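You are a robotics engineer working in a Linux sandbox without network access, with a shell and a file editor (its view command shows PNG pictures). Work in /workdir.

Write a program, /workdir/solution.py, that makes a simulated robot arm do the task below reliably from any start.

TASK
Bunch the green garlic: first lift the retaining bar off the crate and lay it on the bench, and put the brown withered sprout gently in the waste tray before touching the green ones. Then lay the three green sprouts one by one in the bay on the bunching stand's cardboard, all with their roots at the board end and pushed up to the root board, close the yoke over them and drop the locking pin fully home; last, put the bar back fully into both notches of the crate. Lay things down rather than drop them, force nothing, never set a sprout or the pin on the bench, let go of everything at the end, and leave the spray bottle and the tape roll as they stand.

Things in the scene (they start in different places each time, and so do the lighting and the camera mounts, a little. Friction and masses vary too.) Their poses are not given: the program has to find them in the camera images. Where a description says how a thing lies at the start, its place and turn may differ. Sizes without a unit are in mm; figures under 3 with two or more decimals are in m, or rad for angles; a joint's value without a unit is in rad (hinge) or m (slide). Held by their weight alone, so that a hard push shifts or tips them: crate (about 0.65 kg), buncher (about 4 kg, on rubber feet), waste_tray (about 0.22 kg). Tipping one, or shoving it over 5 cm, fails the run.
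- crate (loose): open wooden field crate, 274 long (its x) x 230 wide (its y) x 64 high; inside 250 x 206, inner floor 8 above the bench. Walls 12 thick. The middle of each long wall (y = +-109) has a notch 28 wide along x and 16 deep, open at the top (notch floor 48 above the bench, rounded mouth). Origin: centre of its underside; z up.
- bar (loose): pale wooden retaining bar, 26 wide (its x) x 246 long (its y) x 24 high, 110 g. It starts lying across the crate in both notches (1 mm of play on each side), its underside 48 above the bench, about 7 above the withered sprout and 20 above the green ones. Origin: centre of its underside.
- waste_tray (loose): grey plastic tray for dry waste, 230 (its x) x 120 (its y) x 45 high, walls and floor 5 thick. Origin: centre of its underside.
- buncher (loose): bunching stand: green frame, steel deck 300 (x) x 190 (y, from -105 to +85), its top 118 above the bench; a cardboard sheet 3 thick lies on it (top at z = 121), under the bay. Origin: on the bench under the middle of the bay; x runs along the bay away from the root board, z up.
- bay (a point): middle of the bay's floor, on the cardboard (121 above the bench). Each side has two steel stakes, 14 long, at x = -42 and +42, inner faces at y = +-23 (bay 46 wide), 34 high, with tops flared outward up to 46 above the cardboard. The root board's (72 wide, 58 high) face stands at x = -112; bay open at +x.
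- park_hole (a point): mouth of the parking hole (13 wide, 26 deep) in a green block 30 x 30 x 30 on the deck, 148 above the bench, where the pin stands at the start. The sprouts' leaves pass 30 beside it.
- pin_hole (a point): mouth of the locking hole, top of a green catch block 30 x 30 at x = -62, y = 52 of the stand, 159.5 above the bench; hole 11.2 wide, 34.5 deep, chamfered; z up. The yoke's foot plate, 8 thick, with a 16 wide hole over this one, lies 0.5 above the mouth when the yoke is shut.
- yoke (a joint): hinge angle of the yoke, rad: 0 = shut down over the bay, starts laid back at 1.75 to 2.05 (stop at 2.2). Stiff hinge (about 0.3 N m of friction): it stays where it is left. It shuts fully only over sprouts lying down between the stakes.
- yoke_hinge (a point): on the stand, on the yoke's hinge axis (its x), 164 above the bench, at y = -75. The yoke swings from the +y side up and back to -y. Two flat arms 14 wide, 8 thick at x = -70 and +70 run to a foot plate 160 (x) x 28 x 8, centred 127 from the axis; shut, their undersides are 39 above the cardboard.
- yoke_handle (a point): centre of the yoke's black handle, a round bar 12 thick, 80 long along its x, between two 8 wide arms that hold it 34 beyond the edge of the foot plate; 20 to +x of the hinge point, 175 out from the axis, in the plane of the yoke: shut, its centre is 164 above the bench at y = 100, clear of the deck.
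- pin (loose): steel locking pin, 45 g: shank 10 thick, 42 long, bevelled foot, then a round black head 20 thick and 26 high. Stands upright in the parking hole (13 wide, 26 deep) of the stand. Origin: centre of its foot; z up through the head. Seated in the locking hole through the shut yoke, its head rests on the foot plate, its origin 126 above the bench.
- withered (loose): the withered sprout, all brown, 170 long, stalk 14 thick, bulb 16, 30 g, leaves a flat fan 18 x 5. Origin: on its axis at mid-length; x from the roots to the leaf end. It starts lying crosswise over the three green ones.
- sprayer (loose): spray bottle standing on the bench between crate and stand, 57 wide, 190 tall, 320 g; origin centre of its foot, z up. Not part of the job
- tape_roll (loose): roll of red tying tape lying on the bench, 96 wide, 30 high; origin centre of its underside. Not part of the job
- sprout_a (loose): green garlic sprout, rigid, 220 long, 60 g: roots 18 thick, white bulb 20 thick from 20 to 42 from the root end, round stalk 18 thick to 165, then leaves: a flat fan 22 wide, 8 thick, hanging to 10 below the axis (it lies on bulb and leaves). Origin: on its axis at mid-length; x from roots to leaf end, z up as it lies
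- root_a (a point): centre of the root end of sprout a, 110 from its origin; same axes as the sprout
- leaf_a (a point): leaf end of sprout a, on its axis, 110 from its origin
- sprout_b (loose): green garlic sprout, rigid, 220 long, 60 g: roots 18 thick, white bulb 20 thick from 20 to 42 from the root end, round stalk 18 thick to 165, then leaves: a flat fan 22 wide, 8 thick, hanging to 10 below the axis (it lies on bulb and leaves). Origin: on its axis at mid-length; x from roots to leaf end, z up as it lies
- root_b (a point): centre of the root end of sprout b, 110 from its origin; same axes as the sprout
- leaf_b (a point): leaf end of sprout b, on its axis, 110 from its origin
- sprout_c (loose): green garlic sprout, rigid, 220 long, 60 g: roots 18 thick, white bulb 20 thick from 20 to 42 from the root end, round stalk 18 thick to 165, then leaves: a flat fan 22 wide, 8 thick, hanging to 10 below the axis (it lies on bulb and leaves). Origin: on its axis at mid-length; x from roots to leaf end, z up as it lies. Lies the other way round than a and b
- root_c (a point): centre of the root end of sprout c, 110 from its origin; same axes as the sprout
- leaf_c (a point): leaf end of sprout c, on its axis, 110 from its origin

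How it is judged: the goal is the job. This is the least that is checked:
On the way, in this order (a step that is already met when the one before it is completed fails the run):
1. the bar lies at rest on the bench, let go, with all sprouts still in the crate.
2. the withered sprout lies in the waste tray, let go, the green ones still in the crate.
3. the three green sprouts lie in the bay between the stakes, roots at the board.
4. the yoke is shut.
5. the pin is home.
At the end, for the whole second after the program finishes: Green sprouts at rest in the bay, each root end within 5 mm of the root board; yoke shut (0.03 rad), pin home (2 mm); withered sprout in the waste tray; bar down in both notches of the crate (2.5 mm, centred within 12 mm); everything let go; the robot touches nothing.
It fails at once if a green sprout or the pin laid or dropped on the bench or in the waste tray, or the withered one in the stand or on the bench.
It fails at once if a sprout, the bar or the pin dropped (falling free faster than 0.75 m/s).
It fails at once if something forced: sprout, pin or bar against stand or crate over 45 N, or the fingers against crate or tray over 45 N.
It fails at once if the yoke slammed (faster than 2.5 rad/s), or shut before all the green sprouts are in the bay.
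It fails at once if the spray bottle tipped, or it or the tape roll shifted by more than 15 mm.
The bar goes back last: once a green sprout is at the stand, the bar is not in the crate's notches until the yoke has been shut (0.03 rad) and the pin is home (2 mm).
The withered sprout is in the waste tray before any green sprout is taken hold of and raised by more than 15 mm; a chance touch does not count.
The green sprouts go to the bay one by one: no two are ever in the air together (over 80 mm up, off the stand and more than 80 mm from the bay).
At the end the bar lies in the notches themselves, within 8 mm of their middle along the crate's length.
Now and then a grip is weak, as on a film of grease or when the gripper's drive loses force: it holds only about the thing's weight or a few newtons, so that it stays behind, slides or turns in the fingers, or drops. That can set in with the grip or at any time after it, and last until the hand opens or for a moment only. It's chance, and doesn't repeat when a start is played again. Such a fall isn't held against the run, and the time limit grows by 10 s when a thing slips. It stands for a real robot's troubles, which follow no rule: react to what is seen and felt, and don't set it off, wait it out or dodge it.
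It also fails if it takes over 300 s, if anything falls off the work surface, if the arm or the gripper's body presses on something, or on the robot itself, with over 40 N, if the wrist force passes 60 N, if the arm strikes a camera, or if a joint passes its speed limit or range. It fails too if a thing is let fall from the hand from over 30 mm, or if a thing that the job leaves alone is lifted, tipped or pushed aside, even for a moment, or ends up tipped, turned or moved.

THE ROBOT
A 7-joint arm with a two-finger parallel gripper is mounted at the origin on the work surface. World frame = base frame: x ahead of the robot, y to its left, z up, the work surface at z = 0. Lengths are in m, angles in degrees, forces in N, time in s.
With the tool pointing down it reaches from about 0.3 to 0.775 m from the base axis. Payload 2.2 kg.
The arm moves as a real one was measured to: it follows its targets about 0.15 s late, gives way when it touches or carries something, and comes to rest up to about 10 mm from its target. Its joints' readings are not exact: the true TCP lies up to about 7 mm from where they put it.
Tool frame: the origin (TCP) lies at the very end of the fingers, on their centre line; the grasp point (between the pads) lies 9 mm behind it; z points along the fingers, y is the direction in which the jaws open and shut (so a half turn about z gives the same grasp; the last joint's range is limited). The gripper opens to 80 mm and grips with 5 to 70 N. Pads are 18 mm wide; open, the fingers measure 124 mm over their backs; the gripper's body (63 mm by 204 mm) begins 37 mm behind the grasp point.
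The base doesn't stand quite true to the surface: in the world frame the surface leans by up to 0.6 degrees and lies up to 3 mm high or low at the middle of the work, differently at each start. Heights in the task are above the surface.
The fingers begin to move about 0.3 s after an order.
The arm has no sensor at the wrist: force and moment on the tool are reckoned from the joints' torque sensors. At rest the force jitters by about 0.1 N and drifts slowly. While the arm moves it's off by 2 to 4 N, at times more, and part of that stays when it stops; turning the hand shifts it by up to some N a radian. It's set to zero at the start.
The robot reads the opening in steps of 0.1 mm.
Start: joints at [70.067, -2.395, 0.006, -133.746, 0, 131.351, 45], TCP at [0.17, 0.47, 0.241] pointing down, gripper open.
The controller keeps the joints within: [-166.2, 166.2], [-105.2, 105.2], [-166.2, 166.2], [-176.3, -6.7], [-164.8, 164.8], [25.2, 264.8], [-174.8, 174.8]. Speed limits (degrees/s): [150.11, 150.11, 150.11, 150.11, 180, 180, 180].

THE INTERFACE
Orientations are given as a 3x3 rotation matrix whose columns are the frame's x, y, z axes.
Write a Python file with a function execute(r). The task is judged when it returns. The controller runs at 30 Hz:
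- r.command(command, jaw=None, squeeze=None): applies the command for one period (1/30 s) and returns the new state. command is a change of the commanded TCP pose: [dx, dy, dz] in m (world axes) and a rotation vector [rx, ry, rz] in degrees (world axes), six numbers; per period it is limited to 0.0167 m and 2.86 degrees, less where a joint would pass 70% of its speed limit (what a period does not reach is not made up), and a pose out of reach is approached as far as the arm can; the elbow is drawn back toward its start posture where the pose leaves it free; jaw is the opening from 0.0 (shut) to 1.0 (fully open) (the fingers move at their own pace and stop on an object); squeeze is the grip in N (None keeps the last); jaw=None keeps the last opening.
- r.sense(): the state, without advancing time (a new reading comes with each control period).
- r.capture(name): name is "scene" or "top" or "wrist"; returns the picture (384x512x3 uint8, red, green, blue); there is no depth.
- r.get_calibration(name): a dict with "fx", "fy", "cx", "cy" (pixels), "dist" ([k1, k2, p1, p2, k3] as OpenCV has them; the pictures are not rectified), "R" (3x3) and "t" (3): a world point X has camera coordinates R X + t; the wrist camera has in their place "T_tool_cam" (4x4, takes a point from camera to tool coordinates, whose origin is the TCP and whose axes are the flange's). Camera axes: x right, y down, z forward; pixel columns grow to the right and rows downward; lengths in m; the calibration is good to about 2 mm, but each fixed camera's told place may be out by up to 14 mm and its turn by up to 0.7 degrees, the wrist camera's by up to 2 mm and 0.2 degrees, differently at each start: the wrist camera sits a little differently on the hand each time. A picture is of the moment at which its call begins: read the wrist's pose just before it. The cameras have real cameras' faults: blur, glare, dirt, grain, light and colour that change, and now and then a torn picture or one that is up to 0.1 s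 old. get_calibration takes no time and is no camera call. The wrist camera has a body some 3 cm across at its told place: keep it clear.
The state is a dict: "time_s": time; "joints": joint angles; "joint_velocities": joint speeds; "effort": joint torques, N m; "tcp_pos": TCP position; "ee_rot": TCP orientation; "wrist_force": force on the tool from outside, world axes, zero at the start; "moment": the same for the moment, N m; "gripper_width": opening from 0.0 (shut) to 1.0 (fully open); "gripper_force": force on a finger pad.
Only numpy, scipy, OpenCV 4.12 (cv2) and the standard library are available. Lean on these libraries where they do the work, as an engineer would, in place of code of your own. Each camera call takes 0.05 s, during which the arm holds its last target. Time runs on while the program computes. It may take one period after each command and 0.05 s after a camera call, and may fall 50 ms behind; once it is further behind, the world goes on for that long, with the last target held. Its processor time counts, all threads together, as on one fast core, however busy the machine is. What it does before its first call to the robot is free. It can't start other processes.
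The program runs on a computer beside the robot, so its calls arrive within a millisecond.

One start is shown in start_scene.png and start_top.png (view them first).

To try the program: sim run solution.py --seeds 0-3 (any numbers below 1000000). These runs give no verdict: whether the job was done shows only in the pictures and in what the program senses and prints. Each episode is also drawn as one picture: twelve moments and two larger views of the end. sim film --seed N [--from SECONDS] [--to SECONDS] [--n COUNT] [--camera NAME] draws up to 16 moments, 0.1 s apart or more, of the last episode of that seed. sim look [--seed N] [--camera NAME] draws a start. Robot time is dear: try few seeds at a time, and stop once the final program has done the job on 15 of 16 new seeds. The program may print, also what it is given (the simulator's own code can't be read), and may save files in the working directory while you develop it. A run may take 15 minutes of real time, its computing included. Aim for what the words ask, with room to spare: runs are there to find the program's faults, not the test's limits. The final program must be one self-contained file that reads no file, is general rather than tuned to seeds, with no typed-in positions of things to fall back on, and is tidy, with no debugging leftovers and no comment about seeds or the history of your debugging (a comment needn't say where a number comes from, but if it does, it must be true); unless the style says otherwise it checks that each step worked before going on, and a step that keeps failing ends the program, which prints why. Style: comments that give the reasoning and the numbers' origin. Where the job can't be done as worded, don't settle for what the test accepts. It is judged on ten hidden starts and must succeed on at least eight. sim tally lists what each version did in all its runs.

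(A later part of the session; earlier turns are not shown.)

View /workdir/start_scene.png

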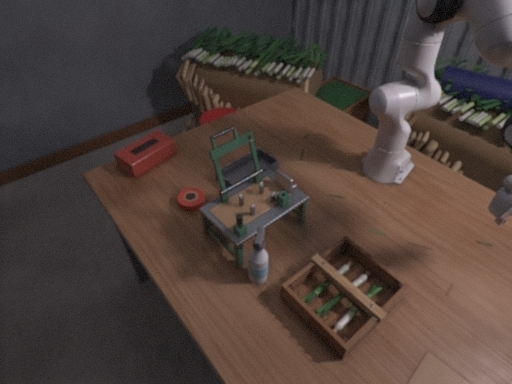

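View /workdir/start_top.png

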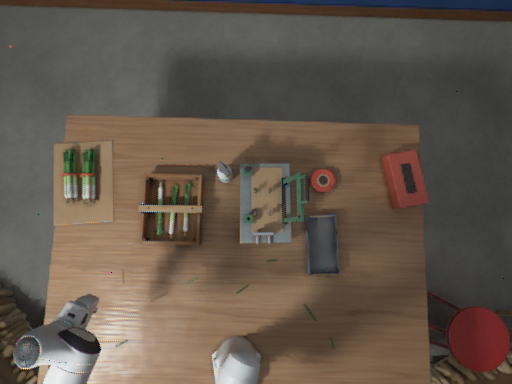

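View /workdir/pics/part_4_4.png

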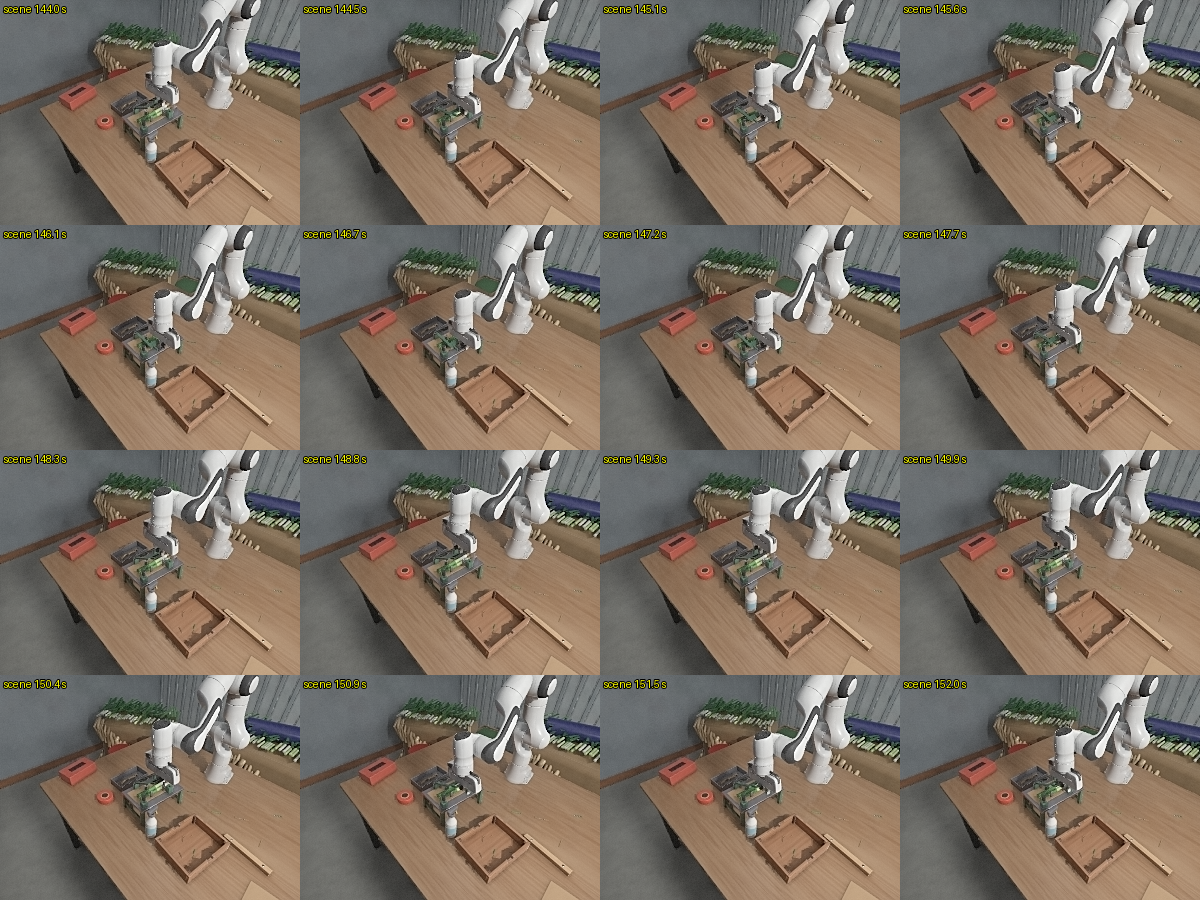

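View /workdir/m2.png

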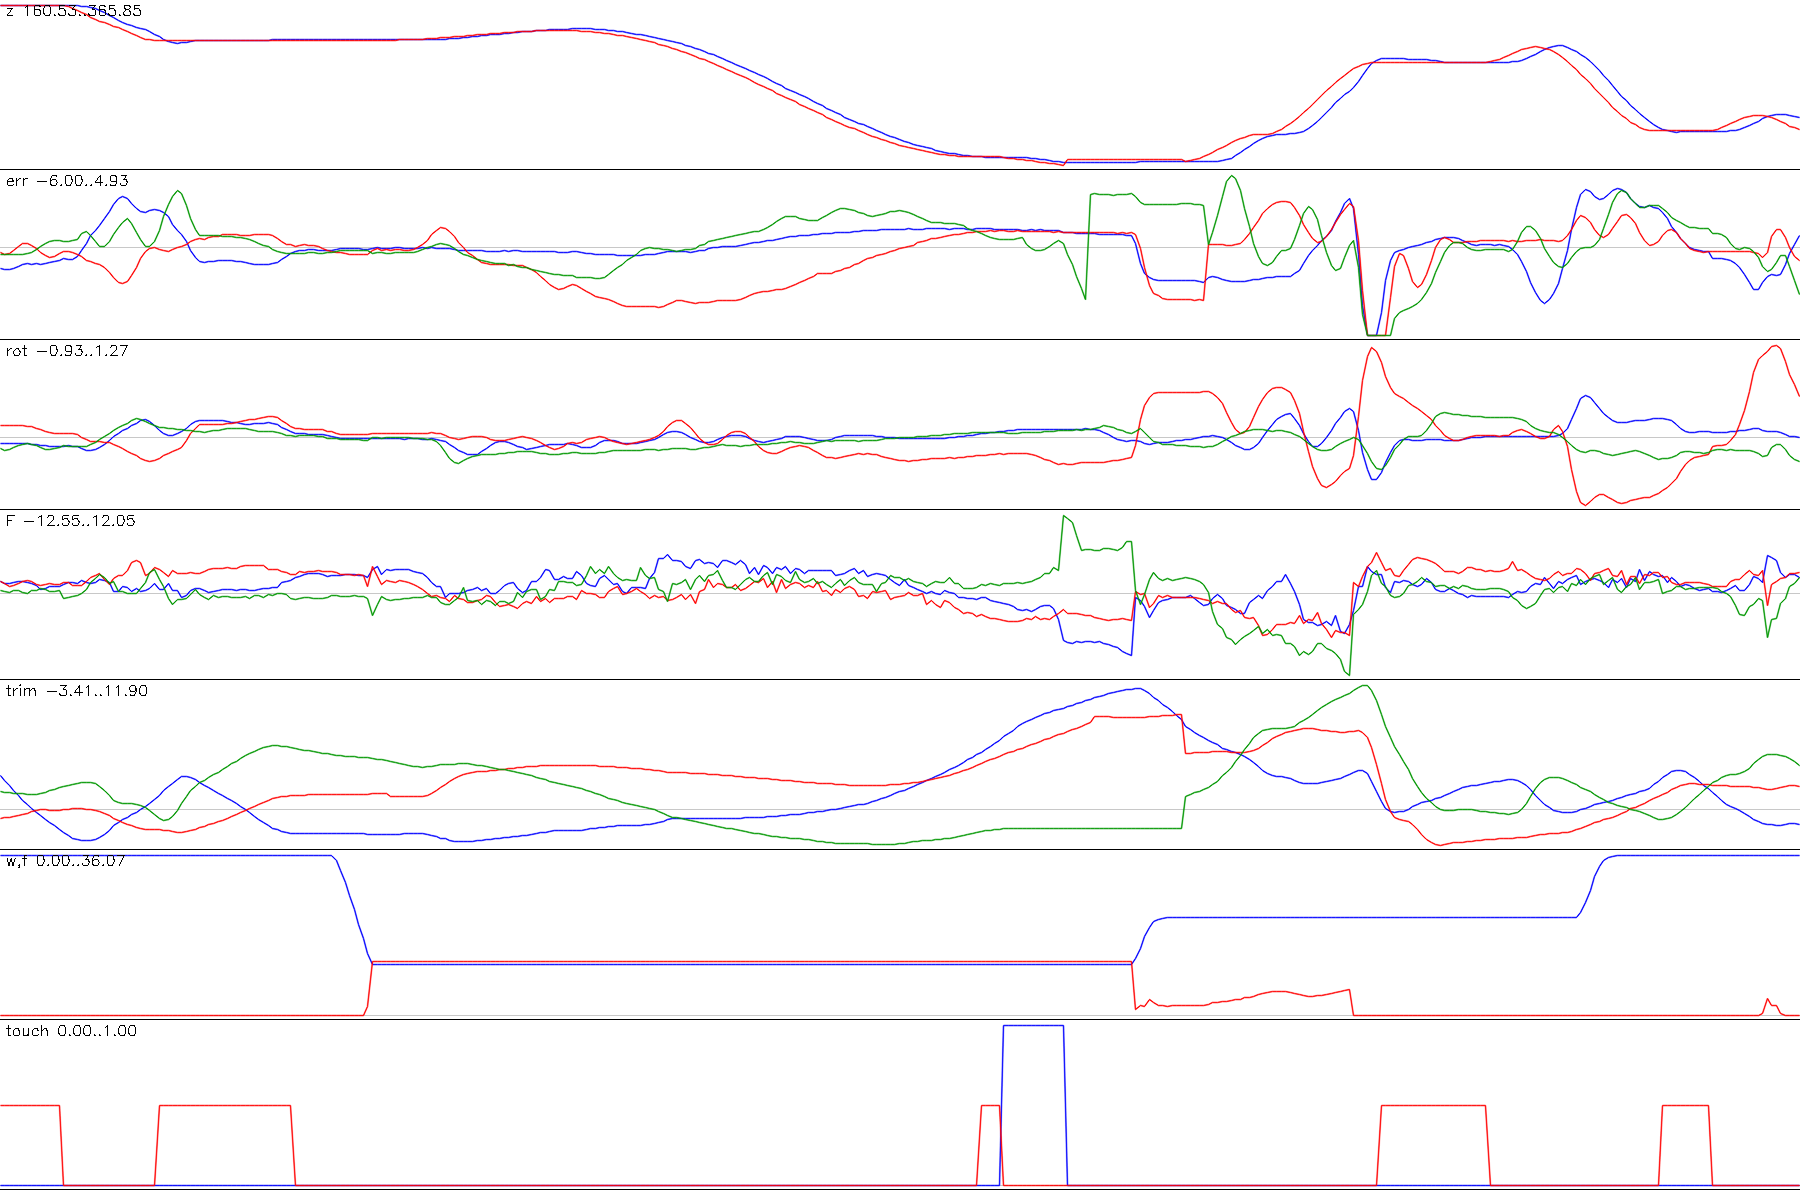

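```bash
cd /workdir && for t in 62333 28566 45986 69853; do echo == $t; python3 dev/show.py $t t | grep -E "touch.*array\(\[-1|touch.*array\(\[-0\.9|see_in_bay #" | cut -c1-150; done; cat dev/show.py; python3 dev/show.py 69853 t | tail -22
```

```text
== 62333
  77.9 touch 1.3s (array([-1. ,  0.1, -0. ]), 14) True w=17.1 stand[ -4.2 -12.9 136.8] crate[   4.7 -382.1  133.1]
  82.5   fit see_in_bay #17 q=0.70 d=[ 0.5 -0.1 -0.3 -0.  -0.2 -0.2] p=[ 582.6 -182.2  130.6]
  87.4 touch 1.2s (array([-1. ,  0.1, -0. ]), np.float64(14.519201684508062)) True w=0.4 stand[123.5 -10.3 124.7] crate[ 132.3 -393.2  121.9]
  91.7   fit see_in_bay #18 q=0.72 d=[ 0.5 -0.  -0.3 -0.  -0.2 -0.4] p=[ 579.8 -181.7  130.9]
 113.3 touch 1.1s (array([-1. ,  0.1, -0. ]), 14) True w=17.1 stand[ -7.4  10.  143.3] crate[   3.4 -359.1  139.4]
 118.0   fit see_in_bay #22 q=0.70 d=[ 0.3 -0.1 -0.1 -0.  -0.1  0.7] p=[ 581.2 -161.8  131.2]
 134.2 touch 0.8s (array([-1. ,  0.1, -0. ]), 14) True w=17.3 stand[ -5.1  -0.5 152.4] crate[   4.  -371.2  148.3]
 139.2   fit see_in_bay #26 q=0.53 d=[ 0.9 -0.9 -0.3 -0.  -0.1 -0.3] p=[ 583.5 -172.1  145.8]
 144.6 touch 1.2s (array([-1. ,  0.1, -0. ]), np.float64(14.860510119720743)) True w=0.4 stand[123.3  -0.6 137.6] crate[ 131.8 -385.1  132.8]
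 148.4   fit see_in_bay #27 q=0.52 d=[ 0.3 -0.1 -0.3  0.  -0.2 -0.2] p=[ 582.  -172.   145.6]
== 28566
  85.5 touch 0.9s (array([-1. ,  0.1,  0. ]), 14) True w=17.1 stand[ -4.2 -13.7 136.9] crate[ -32.9 -345.8  136.7]
  89.9   fit see_in_bay #18 q=0.64 d=[ 0.1 -0.1 -0.2 -0.  -0.1 -0.4] p=[ 506.7 -115.1  133.3]
 111.3 touch 0.9s (array([-1. ,  0.1,  0. ]), 14) True w=17.1 stand[ -6.6   9.9 143.6] crate[ -36.1 -322.2  143.5]
 115.9   fit see_in_bay #22 q=0.74 d=[ 0.2  0.6 -0.1 -0.  -0.   0.3] p=[509.1 -92.5 133.5]
 132.1 touch 0.8s (array([-1. ,  0.1,  0. ]), 14) True w=17.1 stand[ -2.8  -3.2 152.8] crate[ -32.4 -336.3  153. ]
 136.1   fit see_in_bay #26 q=0.43 d=[ 0.7 -0.1 -0.2  0.  -0.  -0.1] p=[ 509.7 -102.3  148.2]
== 45986
  80.9 touch 0.9s (array([-1. ,  0.1, -0. ]), 14) True w=17.1 stand[ -3.9 -13.2 137.2] crate[ -19.8 -350.2  137.1]
  85.3   fit see_in_bay #17 q=0.66 d=[ 0.2 -0.7 -0.4 -0.  -0.2  0. ] p=[ 552.7 -129.6  130.4]
 106.9 touch 0.9s (array([-1. ,  0.1, -0. ]), 14) True w=17.1 stand[ -6.9   9.7 143.9] crate[ -22.1 -327.9  144. ]
 111.8   fit see_in_bay #21 q=0.72 d=[ 0.2  0.1 -0.3  0.  -0.1  0.1] p=[ 555.5 -106.9  131. ]
 142.6 touch 0.8s (array([-1. ,  0.1, -0. ]), 14) True w=17.1 stand[ -3.6  -2.5 154.4] crate[ -20.2 -341.2  153.9]
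 147.5   fit see_in_bay #27 q=0.50 d=[ 0.6 -1.1 -0.3  0.  -0.2 -0.3] p=[ 555.8 -117.   145.5]
== 69853
  82.3 touch 1.3s (array([-1. ,  0.1,  0. ]), 14) True w=17.1 stand[ -5.8 -12.8 137.3] crate[  28.9 -405.9  137.8]
  87.4   fit see_in_bay #17 q=0.53 d=[ 0.  -0.8 -0.2 -0.  -0.1 -0.6] p=[ 585.4 -180.8  131.6]
 104.3 touch 0.9s (array([-1. ,  0.1,  0. ]), 14) True w=17.1 stand[ -4.5   9.8 142.4] crate[  30.  -383.4  142.6]
 109.1   fit see_in_bay #21 q=0.53 d=[ 0.5 -0.2 -0.1  0.  -0.1  0. ] p=[ 587.1 -159.2  132.2]
 130.9 touch 0.9s (array([-1. ,  0.1,  0. ]), 14) True w=17.1 stand[ -5.6  -2.2 152.3] crate[  28.7 -396.6  152.5]
 135.9   fit see_in_bay #25 q=0.33 d=[ 0.  -0.2 -0.   0.   0.  -0.1] p=[ 589.3 -168.5  146.7]
import sys;sys.path[:0]=['/workdir','/workdir/dev'];sys.dont_write_bytecode=True
from solution import *
from v import sheet
import pickle
from kin import plot
np.set_printoptions(precision=1,suppress=True,linewidth=190)
def load(tag):
    R=pickle.load(open(f'/workdir/dev/d/r_{tag}.pkl','rb'));V=[]
    for d in R['views']:
        v=View(d['picture'],d['lens'],d['T'],d['boxes']);v.picture=d['picture'];v.t=d['t'];v.tool=d['tool'];V.append(v)
    return R,V
COL=[(255,0,255),(0,255,255),(255,255,0),(255,0,0),(0,0,255),(255,255,255)]*9
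def dots(im,v,s,T,c,sc,others=()):
    for u in (v.project(v.outline(s,T,others)[0])+.5)*sc-.5: cv2.circle(im,tuple((u*16).astype(int).tolist()),10,c,-1,cv2.LINE_AA,4)
def big(v,sc): return cv2.resize(v.picture,None,fx=sc,fy=sc,interpolation=cv2.INTER_CUBIC)
def pics(R,V,idx,sc=1,cols=4,fn='/workdir/m.png'):
    out=[]
    for i in idx:
        v=V[i];im=big(v,sc);k=0;T0=v.T
        for vi,Ts,e,b,st,T,q,oth,nm in R['fits']:
            if i in vi:
                s=Shape();s.edges,s.boxes=e,b;v.T=Ts[vi.index(i)];dots(im,v,s,T,COL[k],sc,oth);cv2.putText(im,f'{nm} {q:.2f}',(5,30+14*k),0,.45,COL[k]);k+=1
        v.T=T0;cv2.putText(im,f'#{i} {v.t:.1f}s',(5,14),0,.5,(255,255,255));out.append(im)
    sheet(out,fn,cols)
def text(R):
    L=[]
    for vi,Ts,e,b,st,T,q,oth,nm in R['fits']: L.append((R['views'][vi[-1]]['t'],f"  fit {nm} #{vi[-1]} q={q:.2f} d={gap(inv(st)@T,np.eye(4))} p={T[:3,3]}"))
    for n,t0,t1,a,o,T,w,S,C,Tr in R['ev']:
        if n!='settle': L.append((t1,f"{n} {t1-t0:.1f}s {a} {o} w={w:.1f} stand{(inv(S)@T)[:3,3]} crate{(inv(C)@T)[:3,3]}"))
    for c in R.get('ch',[]): L.append((c[0],f"    choose {c[1]} n={c[2]} room={c[3]:.1f}/{c[4]:.0f} cpu={c[5]:.2f} {c[6]}"))
    for c in R.get('se',[]): L.append((c[0],f'      search {c[1]} {c[2]}'))
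    for t,s in sorted(L,key=lambda a:a[0]):print(f'{t:6.1f}',s)
    print('settles',np.array([e[2]-e[1] for e in R['ev'] if e[0]=='settle']))
def curves(R,a,b):
    L=[l for l in R['log'] if a<=l[0]<=b];G=[l[2] for l in L];G=[G[0]]*5+G
    E=np.array([gap(g,l[1]) for g,l in zip(G,L)]);F=np.array([l[3] for l in L]);Tr=np.array([l[6] for l in L])
    plot([('z',[[l[1][2,3] for l in L],[l[2][2,3] for l in L]]),('err',E[:,:3].clip(-6,6).T),('rot',E[:,3:].clip(-2,2).T),('F',F.T),('trim',Tr[:,:3].T),('w,f',[[l[4] for l in L],[l[5] for l in L]]),('touch',[[l[8]=='touch' for l in L]*np.ones(len(L)),[l[8]=='settle' for l in L]*np.ones(len(L))*.5])],'/workdir/m2.png')
if __name__=='__main__':
    R,V=load(sys.argv[1]);m=sys.argv[2];A=[float(x) for x in sys.argv[3:]]
    if m=='t':text(R)
    if m=='p':pics(R,V,range(int(A[0]),min(int(A[1]),len(V))))
    if m=='P':pics(R,V,[int(a) for a in A],2,2)
    if m=='c':curves(R,*A)
 152.9 grip 0.7s (20, 35) None w=18.0 stand[115.3  55.2 170.7] crate[ 151.3 -338.   170.6]
 156.6   fit see_stand #29 q=0.54 d=[-1.1 -0.7 -1.7  0.2 -0.1 -0.3] p=[ 586.9 -168.     0.3]
 156.6   fit insert_pin #29 q=0.51 d=[-0.1 -0.1 -1.9  0.  -1.4  0. ] p=[ 531.8 -111.8  184.1]
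 159.8 touch 1.9s (array([-0., -0., -1.]), 28) False w=18.0 stand[-61.3  52.  197.3] crate[ -26.4 -341.1  196.7]
 161.5 touch 1.7s (array([-0., -0., -1.]), np.float64(26.610486126800907)) True w=18.0 stand[-61.   51.8 175.7] crate[ -26.2 -341.2  175.1]
 162.8     choose move the arm n=1 room=48.0/15 cpu=0.01 2
 164.0   fit see_stand #30 q=0.52 d=[ 0.7  0.2  0.3  0.1 -0.2 -0. ] p=[ 587.6 -167.8    0.7]
 164.0   fit see_pin #30 q=0.53 d=[-0.2 -0.1 -1.8 -0.  -0.4 -0. ] p=[ 529.7 -112.6  125.5]
 164.0     choose move the arm n=1 room=45.7/15 cpu=0.04 2
 167.7   fit take_bar #31 q=0.74 d=[ 0.1 -0.2 -1.   0.   0.   0. ] p=[393.  416.2   1.4]
 167.7       search take_bar [1.07]
 171.5 grip 0.7s (26, 35) None w=25.6 stand[-231.8  570.5    6.4] crate[-189.9  181.1   11. ]
 172.3     choose move the arm n=2 room=28.0/15 cpu=0.05 3
 174.6   fit see_crate #32 q=0.38 d=[ 0.4  0.7  1.3  0.  -0.  -0. ] p=[573.7 225.    1.5]
 174.6       search see_crate [0.17]
 179.3 touch 2.5s (array([-0., -0., -1.]), 41) True w=25.6 stand[-38.4 392.   55.6] crate[ 0.7  0.4 57. ]
 180.6     choose move the arm n=1 room=88.9/15 cpu=0.01 2
 182.6   fit see_crate #33 q=0.43 d=[-0.1  0.4 -0.2  0.   0.   0. ] p=[573.6 225.4   1.3]
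 182.6   fit bar_back #33 q=0.62 d=[ 0.1 -0.1 -6.1  0.6  0.  -0.1] p=[573.7 219.5  43.2]
 182.6       search see_crate [0.29]
settles [0.9 0.4 0.9 0.9 0.4 0.4 0.9 1.2 0.3 0.7 0.5 0.8 0.2 0.1 0.4 0.5 0.8 0.8 0.2 0.9 0.7 0.9 0.9 0.8 0.2 0.9 0.8 0.8 0.6 0.8 0.2 0.9 0.8 0.9 0.9 0.5 0.2 0.7 0.9 0.4 1.4 1.  0.4 0.9 1.2 0.4 1.2
 0.8]
```

```bash
cd /workdir && cat > dev/q1.py <<'E'
from show import *
import pickle
for tag,ts in (('62333',(77.9,113.3,134.2)),('28566',(85.5,111.3,132.1)),('69853',(82.3,104.3))):
    R=pickle.load(open(f'/workdir/dev/d/r_{tag}.pkl','rb'))
    for t in ts:
        e=min([e for e in R['ev'] if e[0]=='touch'],key=lambda e:abs(e[2]-t));S=e[7]
        L=[l for l in R['log'] if e[1]-.1<=l[0]<=t+2.4][::2]
        print(tag,t);print(' x',np.array([(inv(S)@l[1])[0,3] for l in L]));print(' F',np.array([l[3]@S[:3,0] for l in L]));print(' z',np.array([(inv(S)@l[1])[2,3]-130 for l in L]))
E
cd dev; sed -i 's/linewidth=190/linewidth=330/' show.py; python3 q1.py; python3 show.py 69853 P 33 32
```

View /workdir/m.png

```text
62333 77.9
 x [ 4.4  4.5  4.5  4.6  4.6  4.   3.2  2.8  2.7  2.4  1.8  0.8 -0.4 -1.7 -3.1 -4.1 -4.1 -4.2 -4.2 -4.2 -4.2 -4.2 -4.2 -4.1 -4.2 -4.1 -4.1 -4.1 -4.1 -4.1 -4.1 -4.2 -4.2 -4.1 -4.1 -4.1 -4.1 -4.1 -4.1 -4.5 -5.7 -6.3 -6.4 -6.3 -6.3 -6.  -4.9 -3.  -1.2 -0.4 -1.2 -2.1 -1.5  1.2  4.4  5.7  5.2]
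 F [ 1.   0.8  0.7  0.8  0.9  0.3  0.5  1.1  1.2  1.3  1.3  1.6  2.1  1.1  1.   3.   2.7  3.7  4.6  5.3  4.6  4.5  4.6  3.8  3.8  2.8  2.7  2.9  2.7  3.7  4.4  4.1  3.2  2.2  2.1  2.   2.   2.   2.   0.  -0.6 -0.5 -0.1  0.1 -0.1 -0.4 -0.9 -0.7  0.3  1.9  0.4  0.4  0.8  0.3 -1.1 -0.7  1.1]
 z [ 6.4  6.5  6.5  6.5  6.3  5.6  4.9  4.4  4.4  4.5  4.9  5.6  6.   6.1  5.9  5.7  6.2  6.7  6.9  6.8  6.8  6.8  6.8  6.9  6.9  6.6  5.8  4.7  3.4  2.1  1.1  0.4  0.3  0.4  0.4  0.4  0.4  0.4  0.4  0.1 -0.8 -1.2 -1.2 -1.1 -1.2 -0.9  0.1  2.8  7.3 12.7 16.6 17.7 18.2 22.  30.2 39.1 45.6]
62333 113.3
 x [ 4.6  3.7  3.1  2.9  2.9  2.7  1.9  0.7 -0.7 -2.1 -3.5 -5.2 -7.1 -7.4 -7.4 -7.5 -7.4 -7.4 -7.5 -7.4 -7.4 -7.5 -7.5 -7.4 -7.5 -7.5 -7.5 -7.5 -7.5 -7.6 -7.5 -7.5 -7.5 -7.5 -7.5 -7.4 -7.5 -7.5 -7.5 -7.5 -7.8 -8.  -8.  -8.  -8.  -8.  -8.  -7.9 -7.6 -7.2 -6.8 -7.1 -7.3 -6.2]
 F [-0.3  0.8  0.8  0.7  0.8  0.9  1.   0.8  1.1  1.3  0.9  0.4 -0.3  3.2  4.2  5.2  5.7  5.6  5.3  5.9  5.7  5.8  5.6  5.2  6.2  6.6  8.1  8.   9.2  9.   7.   6.6  3.7  3.1  2.6  1.8  1.4  2.2  2.7  2.6  0.8  1.8  2.   2.1  2.2  2.3  2.2  1.4  1.6  1.2  1.5  1.3  1.7 -0.3]
 z [12.7 12.4 12.1 11.9 12.1 12.4 12.4 12.1 11.9 12.  12.3 12.5 12.6 13.3 14.  13.7 13.3 13.3 13.2 13.1 13.1 13.  12.7 12.2 11.2 10.   8.7  7.6  6.7  6.   5.3  4.3  3.6  3.7  3.6  3.7  3.6  3.6  3.7  3.7  3.4  3.3  3.2  3.2  3.1  3.2  3.2  3.5  4.8  8.8 14.9 19.7 21.4 22.8]
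62333 134.2
 x [ 4.7  3.8  3.7  3.7  3.6  2.9  1.8  0.4 -1.  -2.7 -4.2 -4.5 -5.1 -5.2 -5.1 -5.1 -5.1 -5.2 -5.3 -5.5 -5.9 -6.3 -6.2 -6.3 -6.3 -6.2 -6.1 -6.  -5.3 -5.  -4.9 -4.9 -4.9 -4.9 -4.9 -4.9 -4.9 -4.9 -4.9 -4.8 -4.8 -4.8 -4.8 -4.9 -4.8 -4.8 -4.6 -4.  -3.2 -3.4]
 F [ 0.9  0.  -0.   0.   0.4  0.5  0.2  0.2  1.1  1.4  2.9  4.   2.7  2.2  2.2  2.   1.7  1.6  2.8  2.8  1.7  2.3  0.8  1.9  2.4  0.9  1.3  1.   0.8  0.3 -0.3  0.1 -0.   0.1  0.  -0.   0.  -0.   0.1 -0.1 -0.   0.   0.2  0.3  0.4 -0.1 -0.1  0.6  0.7  0.7]
 z [21.7 21.6 21.5 21.5 21.5 21.6 21.6 21.5 21.5 21.6 21.9 22.4 22.5 22.4 22.4 22.3 22.4 22.2 21.7 20.9 19.8 18.5 17.3 16.  14.9 13.7 12.5 11.2 10.9 10.9 10.7 10.6 10.4 10.4 10.4 10.4 10.4 10.4 10.4 10.5 10.7 10.7 10.7 10.7 10.7 10.9 11.3 12.7 16.6 22.2]
28566 85.5
 x [ 5.1  4.8  4.6  4.6  4.4  3.6  2.5  1.4  0.2 -1.1 -2.4 -3.9 -4.2 -4.3 -4.2 -4.2 -4.2 -4.3 -4.3 -4.4 -4.4 -4.4 -4.4 -4.5 -4.5 -4.5 -4.5 -4.5 -4.4 -4.4 -4.4 -4.4 -4.4 -4.4 -4.4 -4.4 -4.8 -5.9 -6.3 -5.9 -5.5 -5.4 -5.2 -4.  -1.4  0.7  0.6 -0.3 -0.8 -0.7  0.8]
 F [ 1.9  1.6  1.5  1.6  2.4  2.3  2.   2.   1.3  1.9  2.3  2.6  3.8  4.2  4.   4.5  4.6  4.8  4.9  6.4  6.2  5.9  6.4  5.6  6.   5.6  5.4  5.1  1.9  1.9  1.9  2.   2.1  2.1  2.   1.6  1.6  1.8  2.4  1.9  1.2  1.4  1.1 -0.1 -0.3  1.3  0.5  1.9  2.6  2.6  1.9]
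 z [ 5.9  5.6  5.4  5.5  5.5  5.5  5.5  5.4  5.4  5.6  5.7  5.6  6.2  6.8  6.9  6.9  6.9  6.9  6.8  6.5  6.1  5.4  4.5  3.5  2.3  1.1 -0.1 -1.4 -1.9 -2.  -1.9 -2.  -2.  -1.9 -1.9 -2.  -2.3 -3.1 -3.3 -3.2 -3.1 -3.  -2.9 -2.   0.2  4.   8.7 12.9 15.2 16.8 20.9]
28566 111.3
 x [ 4.3  3.5  3.   2.8  2.6  1.8  0.7 -0.6 -1.9 -3.3 -4.8 -6.3 -6.6 -6.6 -6.6 -6.6 -6.6 -6.6 -6.6 -6.7 -6.8 -6.8 -6.8 -6.8 -6.8 -6.8 -6.8 -6.7 -6.7 -6.7 -6.7 -6.7 -6.7 -6.7 -7.6 -8.2 -8.3 -8.3 -8.2 -8.1 -7.5 -5.7 -3.3 -1.9 -2.2 -3.1 -3.5 -1.7  2.5  6.1]
 F [ 1.5  2.2  1.9  1.7  2.   2.2  1.8  1.9  2.3  1.6  2.6  3.2  5.3  4.4  4.4  4.8  5.4  5.4  5.5  6.8  7.3  7.   6.3  5.8  5.4  5.3  5.8  5.   3.9  3.8  4.2  4.6  4.5  0.7  0.9  0.7  1.2  1.2  1.1  0.7  0.3 -0.4  2.   0.8  1.2  1.2  1.   0.2  0.1  0.8]
 z [12.4 12.3 12.2 12.1 12.1 12.  11.9 11.8 12.  12.2 12.3 12.3 12.9 13.6 13.6 13.6 13.6 13.5 13.5 13.2 12.8 12.3 11.6 10.8  9.8  8.6  7.3  6.7  6.7  6.7  6.7  6.6  6.7  6.6  6.   5.5  5.4  5.5  5.4  5.5  6.   7.6 11.1 16.1 21.  23.9 24.8 27.3 33.5 41.4]
28566 132.1
 x [ 6.1  4.9  4.5  4.3  4.1  3.3  2.2  1.  -0.2 -1.6 -3.  -2.9 -2.8 -2.8 -2.8 -2.8 -2.8 -3.  -3.  -3.  -3.  -3.  -3.  -2.9 -2.9 -2.9 -2.9 -2.9 -2.9 -3.  -4.1 -5.1 -5.1 -5.1 -4.9 -4.6 -3.6 -1.6  0.9  1.9  1.  -0.  -0.2  1.3  4.5  7.   6.8  5.8  5.8]
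 F [ 2.   0.8  1.3  1.2  1.6  2.1  2.5  2.1  2.1  2.8  9.6  7.1  7.   7.   6.6  6.9  6.7  8.7  9.1  8.2  8.   8.1  8.   6.   5.7  6.   6.2  6.4  6.6  2.3  2.3  1.8  2.2  2.2  2.1  1.8  0.1  0.2 -0.   0.3  1.2  2.5  1.4  0.   1.6  2.5  1.3  1.9  0.4]
 z [21.3 21.4 21.5 21.4 21.2 21.  20.8 20.8 21.1 21.4 21.6 22.5 22.8 22.8 22.8 22.8 22.7 22.4 21.9 21.4 20.6 19.7 18.8 18.5 18.5 18.5 18.4 18.4 18.4 18.4 17.5 16.7 16.7 16.7 16.8 16.9 17.7 19.3 22.5 27.  31.5 34.6 36.  38.1 43.  49.1 54.  58.6 65.1]
69853 82.3
 x [ 5.   5.   5.   5.   5.   5.   4.9  4.6  4.1  3.7  3.4  3.1  2.6  1.7  0.5 -1.1 -2.8 -4.6 -5.8 -5.8 -5.8 -5.8 -5.8 -5.8 -5.8 -5.8 -5.9 -5.9 -5.8 -5.9 -5.9 -5.9 -5.9 -5.9 -5.9 -5.9 -5.9 -5.8 -5.8 -5.8 -5.8 -5.8 -5.8 -5.8 -5.8 -5.8 -5.9 -6.  -6.  -6.  -5.9 -6.  -5.9 -5.8 -5.6 -4.2 -3.  -3.4]
 F [2.5 1.9 1.7 2.  2.  2.5 2.7 2.1 2.3 2.7 2.8 2.8 2.2 1.9 1.5 1.5 1.9 3.3 6.5 6.6 6.8 6.6 6.8 6.7 7.4 8.5 8.4 8.  7.8 7.4 6.8 6.7 6.4 6.5 7.  6.4 5.6 5.  3.2 3.1 2.6 2.6 2.6 2.6 2.6 2.5 2.3 2.6 2.7 2.7 2.6 2.6 2.4 2.3 1.9 1.9 0.9 1.1]
 z [ 5.8  5.7  5.7  5.7  5.8  5.8  5.8  5.4  4.9  4.6  4.3  4.3  4.6  5.2  5.7  5.9  5.8  5.6  5.9  6.9  7.3  7.2  7.3  7.3  7.3  7.2  6.7  6.   5.2  4.2  3.2  2.   0.7 -0.6 -1.8 -3.1 -4.3 -5.3 -5.5 -5.5 -5.5 -5.4 -5.5 -5.5 -5.5 -5.5 -5.4 -5.1 -5.  -5.1 -5.  -5.  -5.  -4.7 -4.1 -1.3  4.2  9.7]
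69853 104.3
 x [ 5.7  5.3  5.2  4.7  4.   3.3  2.2  0.7 -1.  -2.8 -4.4 -4.4 -4.4 -4.5 -4.4 -4.5 -4.4 -4.4 -4.4 -4.5 -4.4 -4.4 -4.4 -4.5 -4.5 -4.5 -4.5 -4.5 -4.5 -4.5 -4.4 -4.4 -4.4 -4.4 -4.3 -4.4 -4.4 -4.4 -4.8 -4.8 -4.8 -4.8 -4.8 -4.7 -4.7 -4.7 -4.3 -3.9 -3.9 -4.5 -4.8]
 F [ 1.5  1.5  1.7  2.   2.9  2.2  3.2  3.8  2.9  2.6  5.6  4.4  6.5  8.2  6.8  6.8  6.6  7.   7.4  7.7  6.8  6.6  6.6  6.8  7.7  7.8  7.8  6.8  7.1  6.3  2.3  3.   2.6  2.4  2.2  2.3  2.7  2.5  3.1  1.5  1.6  1.8  1.9  1.7  1.5 -0.5  0.5  0.4  0.8  1.7  1.1]
 z [11.5 11.2 11.2 11.  11.  11.1 11.1 11.  11.1 11.3 11.6 12.6 12.9 12.5 12.4 12.4 12.4 12.4 12.3 12.1 11.5 10.5  9.2  7.9  6.8  5.9  5.2  4.4  3.4  2.1  1.5  1.5  1.6  1.6  1.6  1.6  1.6  1.6  1.3  0.9  0.8  0.8  0.8  0.8  0.8  1.1  2.5  6.6 12.8 17.6 19.3]
```

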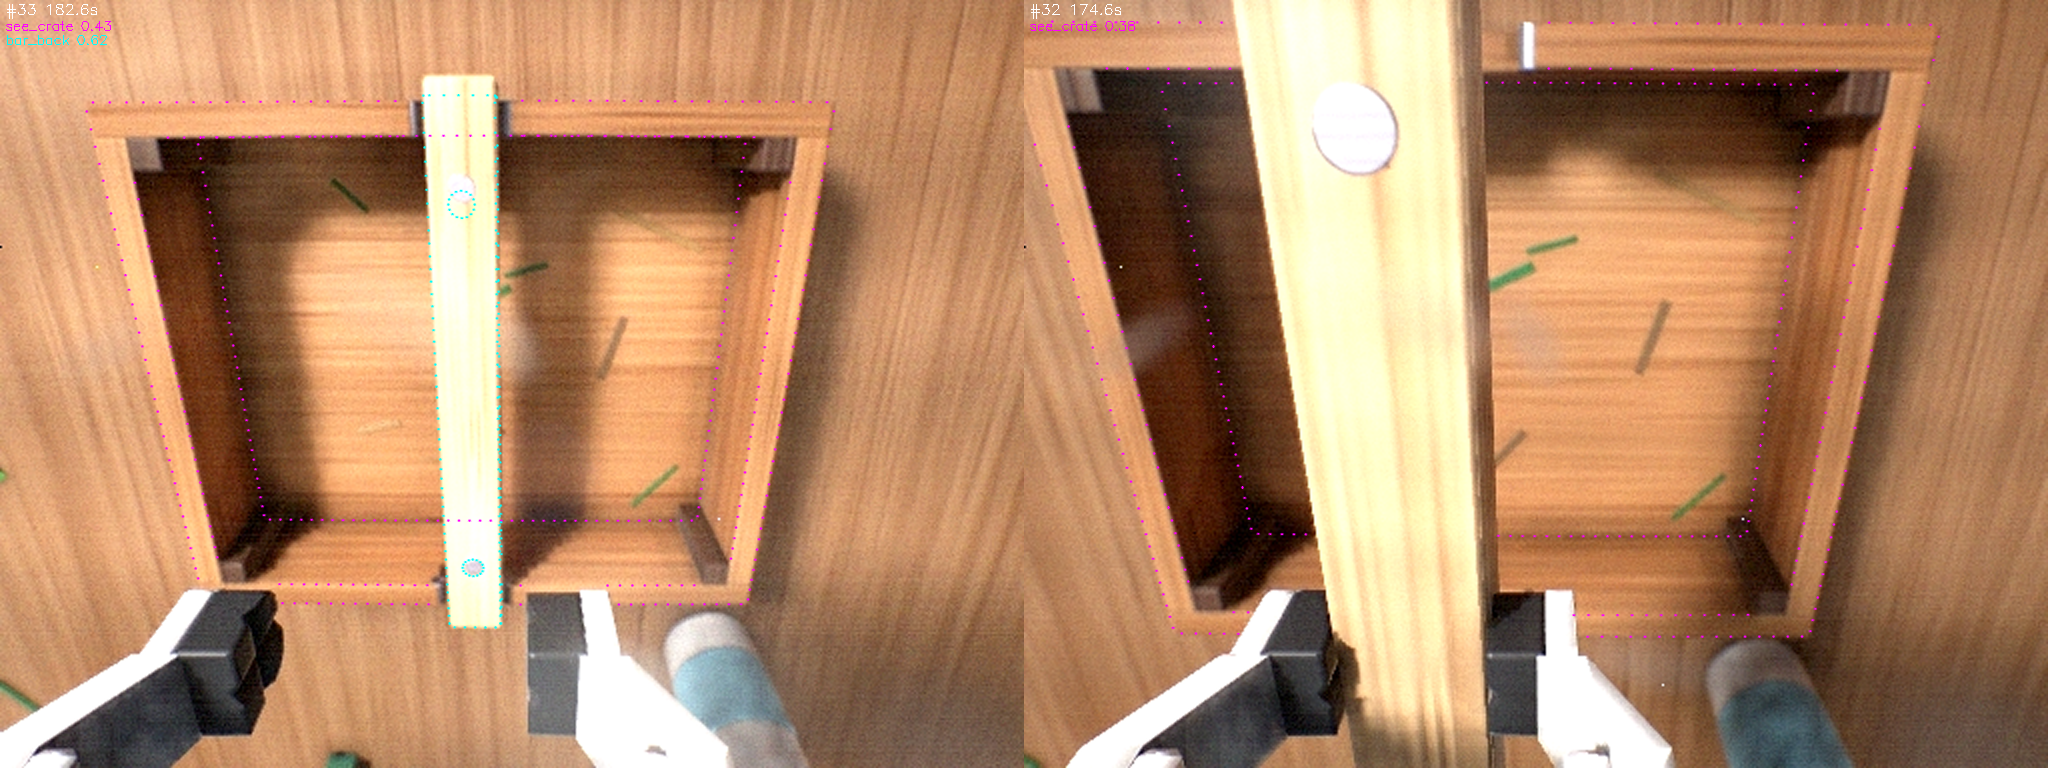

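```bash
cd /workdir/dev && cat > q2.py <<'E'
from show import *
for tag in('69853','62333','45986'):
    R,V=load(tag);v=V[-1];C=R['job']['crate'];oth=CRATE.placed(C).boxes
    for y,rise in product((0,-6,6),(0,-8,8)):
        st=C@at(0,y,48+abs(rise))@spin(.53*rise*X)
        for sl,re in (((2,4,3,1.5,.1,1),(5,4,3,2,2)),((2,4,.2,.1,.1,1),(5,4,3,2,2))):
            f=fit([v],BAR,st,sl,re,oth);print(tag,y,rise,round(f.quality,3),gap(inv(C)@f.T,at(z=48)),end='   ')
        print()
    s=search(v,BAR,C@at(z=48),(6,20),1,range(-3,4),bar_tints(v),oth)[0];print(s[0],gap(inv(C)@s[1],at(z=48)))
E
python3 q2.py
```

```text
69853 0 0 0.617 [ 0.3 -0.3 -3.1 -1.   0.   0. ]   69853 0 0 0.575 [ 0.5 -0.2 -0.1  0.   0.  -0.1]   
69853 0 -8 0.614 [ 0.3 -0.3 -3.2 -1.5  0.   0.1]   69853 0 -8 0.429 [ 0.5 -1.6  8.1 -4.2  0.  -0. ]   
69853 0 8 0.543 [ 0.6  0.1  1.3  1.4  0.  -0.1]   69853 0 8 0.467 [ 0.6  0.6  8.   4.3  0.  -0.1]   
69853 -6 0 0.62 [ 0.1 -6.1 -6.1  0.6  0.  -0.1]   69853 -6 0 0.512 [ 0.5 -9.8 -0.  -0.   0.  -0.1]   
69853 -6 -8 0.471 [ 0.4 -8.4  1.1 -4.   0.   0.2]   69853 -6 -8 0.397 [  0.6 -10.3   8.3  -4.2   0.   -0.1]   
69853 -6 8 0.525 [ 0.5 -4.6 -0.9  2.8  0.  -0.2]   69853 -6 8 0.4 [ 0.5 -7.2  7.9  4.2  0.  -0.1]   
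69853 6 0 0.616 [ 0.3 -0.3 -3.1 -0.9  0.   0. ]   69853 6 0 0.576 [ 0.5 -0.1 -0.1  0.   0.  -0.1]   
69853 6 -8 0.613 [ 0.3 -0.3 -3.  -1.4  0.   0.1]   69853 6 -8 0.397 [ 0.6  8.4  7.8 -4.2  0.  -0. ]   
69853 6 8 0.543 [ 0.6  0.1  1.2  1.4  0.  -0.1]   69853 6 8 0.472 [ 0.6  0.6  7.6  4.3  0.  -0.1]   
0.9381457567214966 [ 0. -0.  0.  0.  0.  0.]
62333 0 0 0.78 [ 0.4  0.5 -2.6 -0.6  0.   0.1]   62333 0 0 0.759 [ 0.6  1.2 -0.1  0.   0.   0. ]   
62333 0 -8 0.773 [ 0.5  0.6 -1.9 -0.9  0.   0.1]   62333 0 -8 0.558 [ 0.7 -0.1  8.  -4.2  0.   0. ]   
62333 0 8 0.742 [ 0.7  1.5  1.   1.   0.  -0.1]   62333 0 8 0.572 [ 0.7  2.2  8.1  4.3  0.  -0. ]   
62333 -6 0 0.646 [ 0.4 -9.  -3.5  0.   0.   0. ]   62333 -6 0 0.612 [ 0.6 -8.8 -0.  -0.   0.  -0. ]   
62333 -6 -8 0.62 [ 0.5 -8.8 -1.2 -1.6  0.   0.1]   62333 -6 -8 0.471 [  0.7 -10.1   8.3  -4.2   0.   -0. ]   
62333 -6 8 0.557 [ 0.7 -8.5  0.1  2.4  0.  -0.2]   62333 -6 8 0.462 [ 0.7 -7.7  7.9  4.2  0.  -0. ]   
62333 6 0 0.779 [ 0.4  0.7 -2.3 -0.5  0.   0.1]   62333 6 0 0.758 [ 0.6  1.3 -0.1  0.   0.   0. ]   
62333 6 -8 0.772 [ 0.5  0.9 -1.4 -0.6  0.   0.1]   62333 6 -8 0.495 [ 0.7  8.3  7.8 -4.2  0.  -0. ]   
62333 6 8 0.741 [ 0.7  1.5  1.1  1.   0.  -0.1]   62333 6 8 0.582 [ 0.7  2.4  7.7  4.2  0.  -0. ]   
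1.1352664232254028 [0. 1. 0. 0. 0. 0.]
45986 0 0 0.806 [ 1.2 -0.2 -0.5 -0.1  0.  -0.1]   45986 0 0 0.804 [ 1.2 -0.2 -0.   0.   0.  -0.1]   
45986 0 -8 0.792 [ 1.2 -0.4 -0.3 -0.8  0.  -0. ]   45986 0 -8 0.59 [ 1.5 -1.5  8.1 -4.2  0.   0. ]   
45986 0 8 0.776 [ 1.3  0.1  1.7  1.2  0.  -0.2]   45986 0 8 0.603 [ 1.5  0.8  8.   4.3  0.  -0.1]   
45986 -6 0 0.76 [ 1.  -2.7 -2.1  0.7  0.  -0.2]   45986 -6 0 0.804 [ 1.2 -0.2 -0.   0.   0.  -0.1]   
45986 -6 -8 0.771 [ 1.2 -0.6 -0.1 -1.4  0.   0. ]   45986 -6 -8 0.597 [ 1.5 -1.5  7.6 -4.2  0.   0.1]   
45986 -6 8 0.734 [ 1.2 -2.7  0.3  2.3  0.  -0.3]   45986 -6 8 0.507 [ 1.5 -7.5  7.9  4.2  0.  -0.1]   
45986 6 0 0.805 [ 1.2 -0.2 -0.5 -0.1  0.  -0.1]   45986 6 0 0.804 [ 1.2 -0.2 -0.   0.   0.  -0.1]   
45986 6 -8 0.792 [ 1.2 -0.3 -0.2 -0.7  0.  -0. ]   45986 6 -8 0.542 [ 1.5  7.8  7.8 -4.2  0.  -0. ]   
45986 6 8 0.776 [ 1.3  0.1  1.7  1.2  0.  -0.2]   45986 6 8 0.615 [ 1.5  2.1  7.7  4.2  0.  -0.2]   
1.1161725521087646 [ 1. -0.  0.  0.  0.  0.]
```

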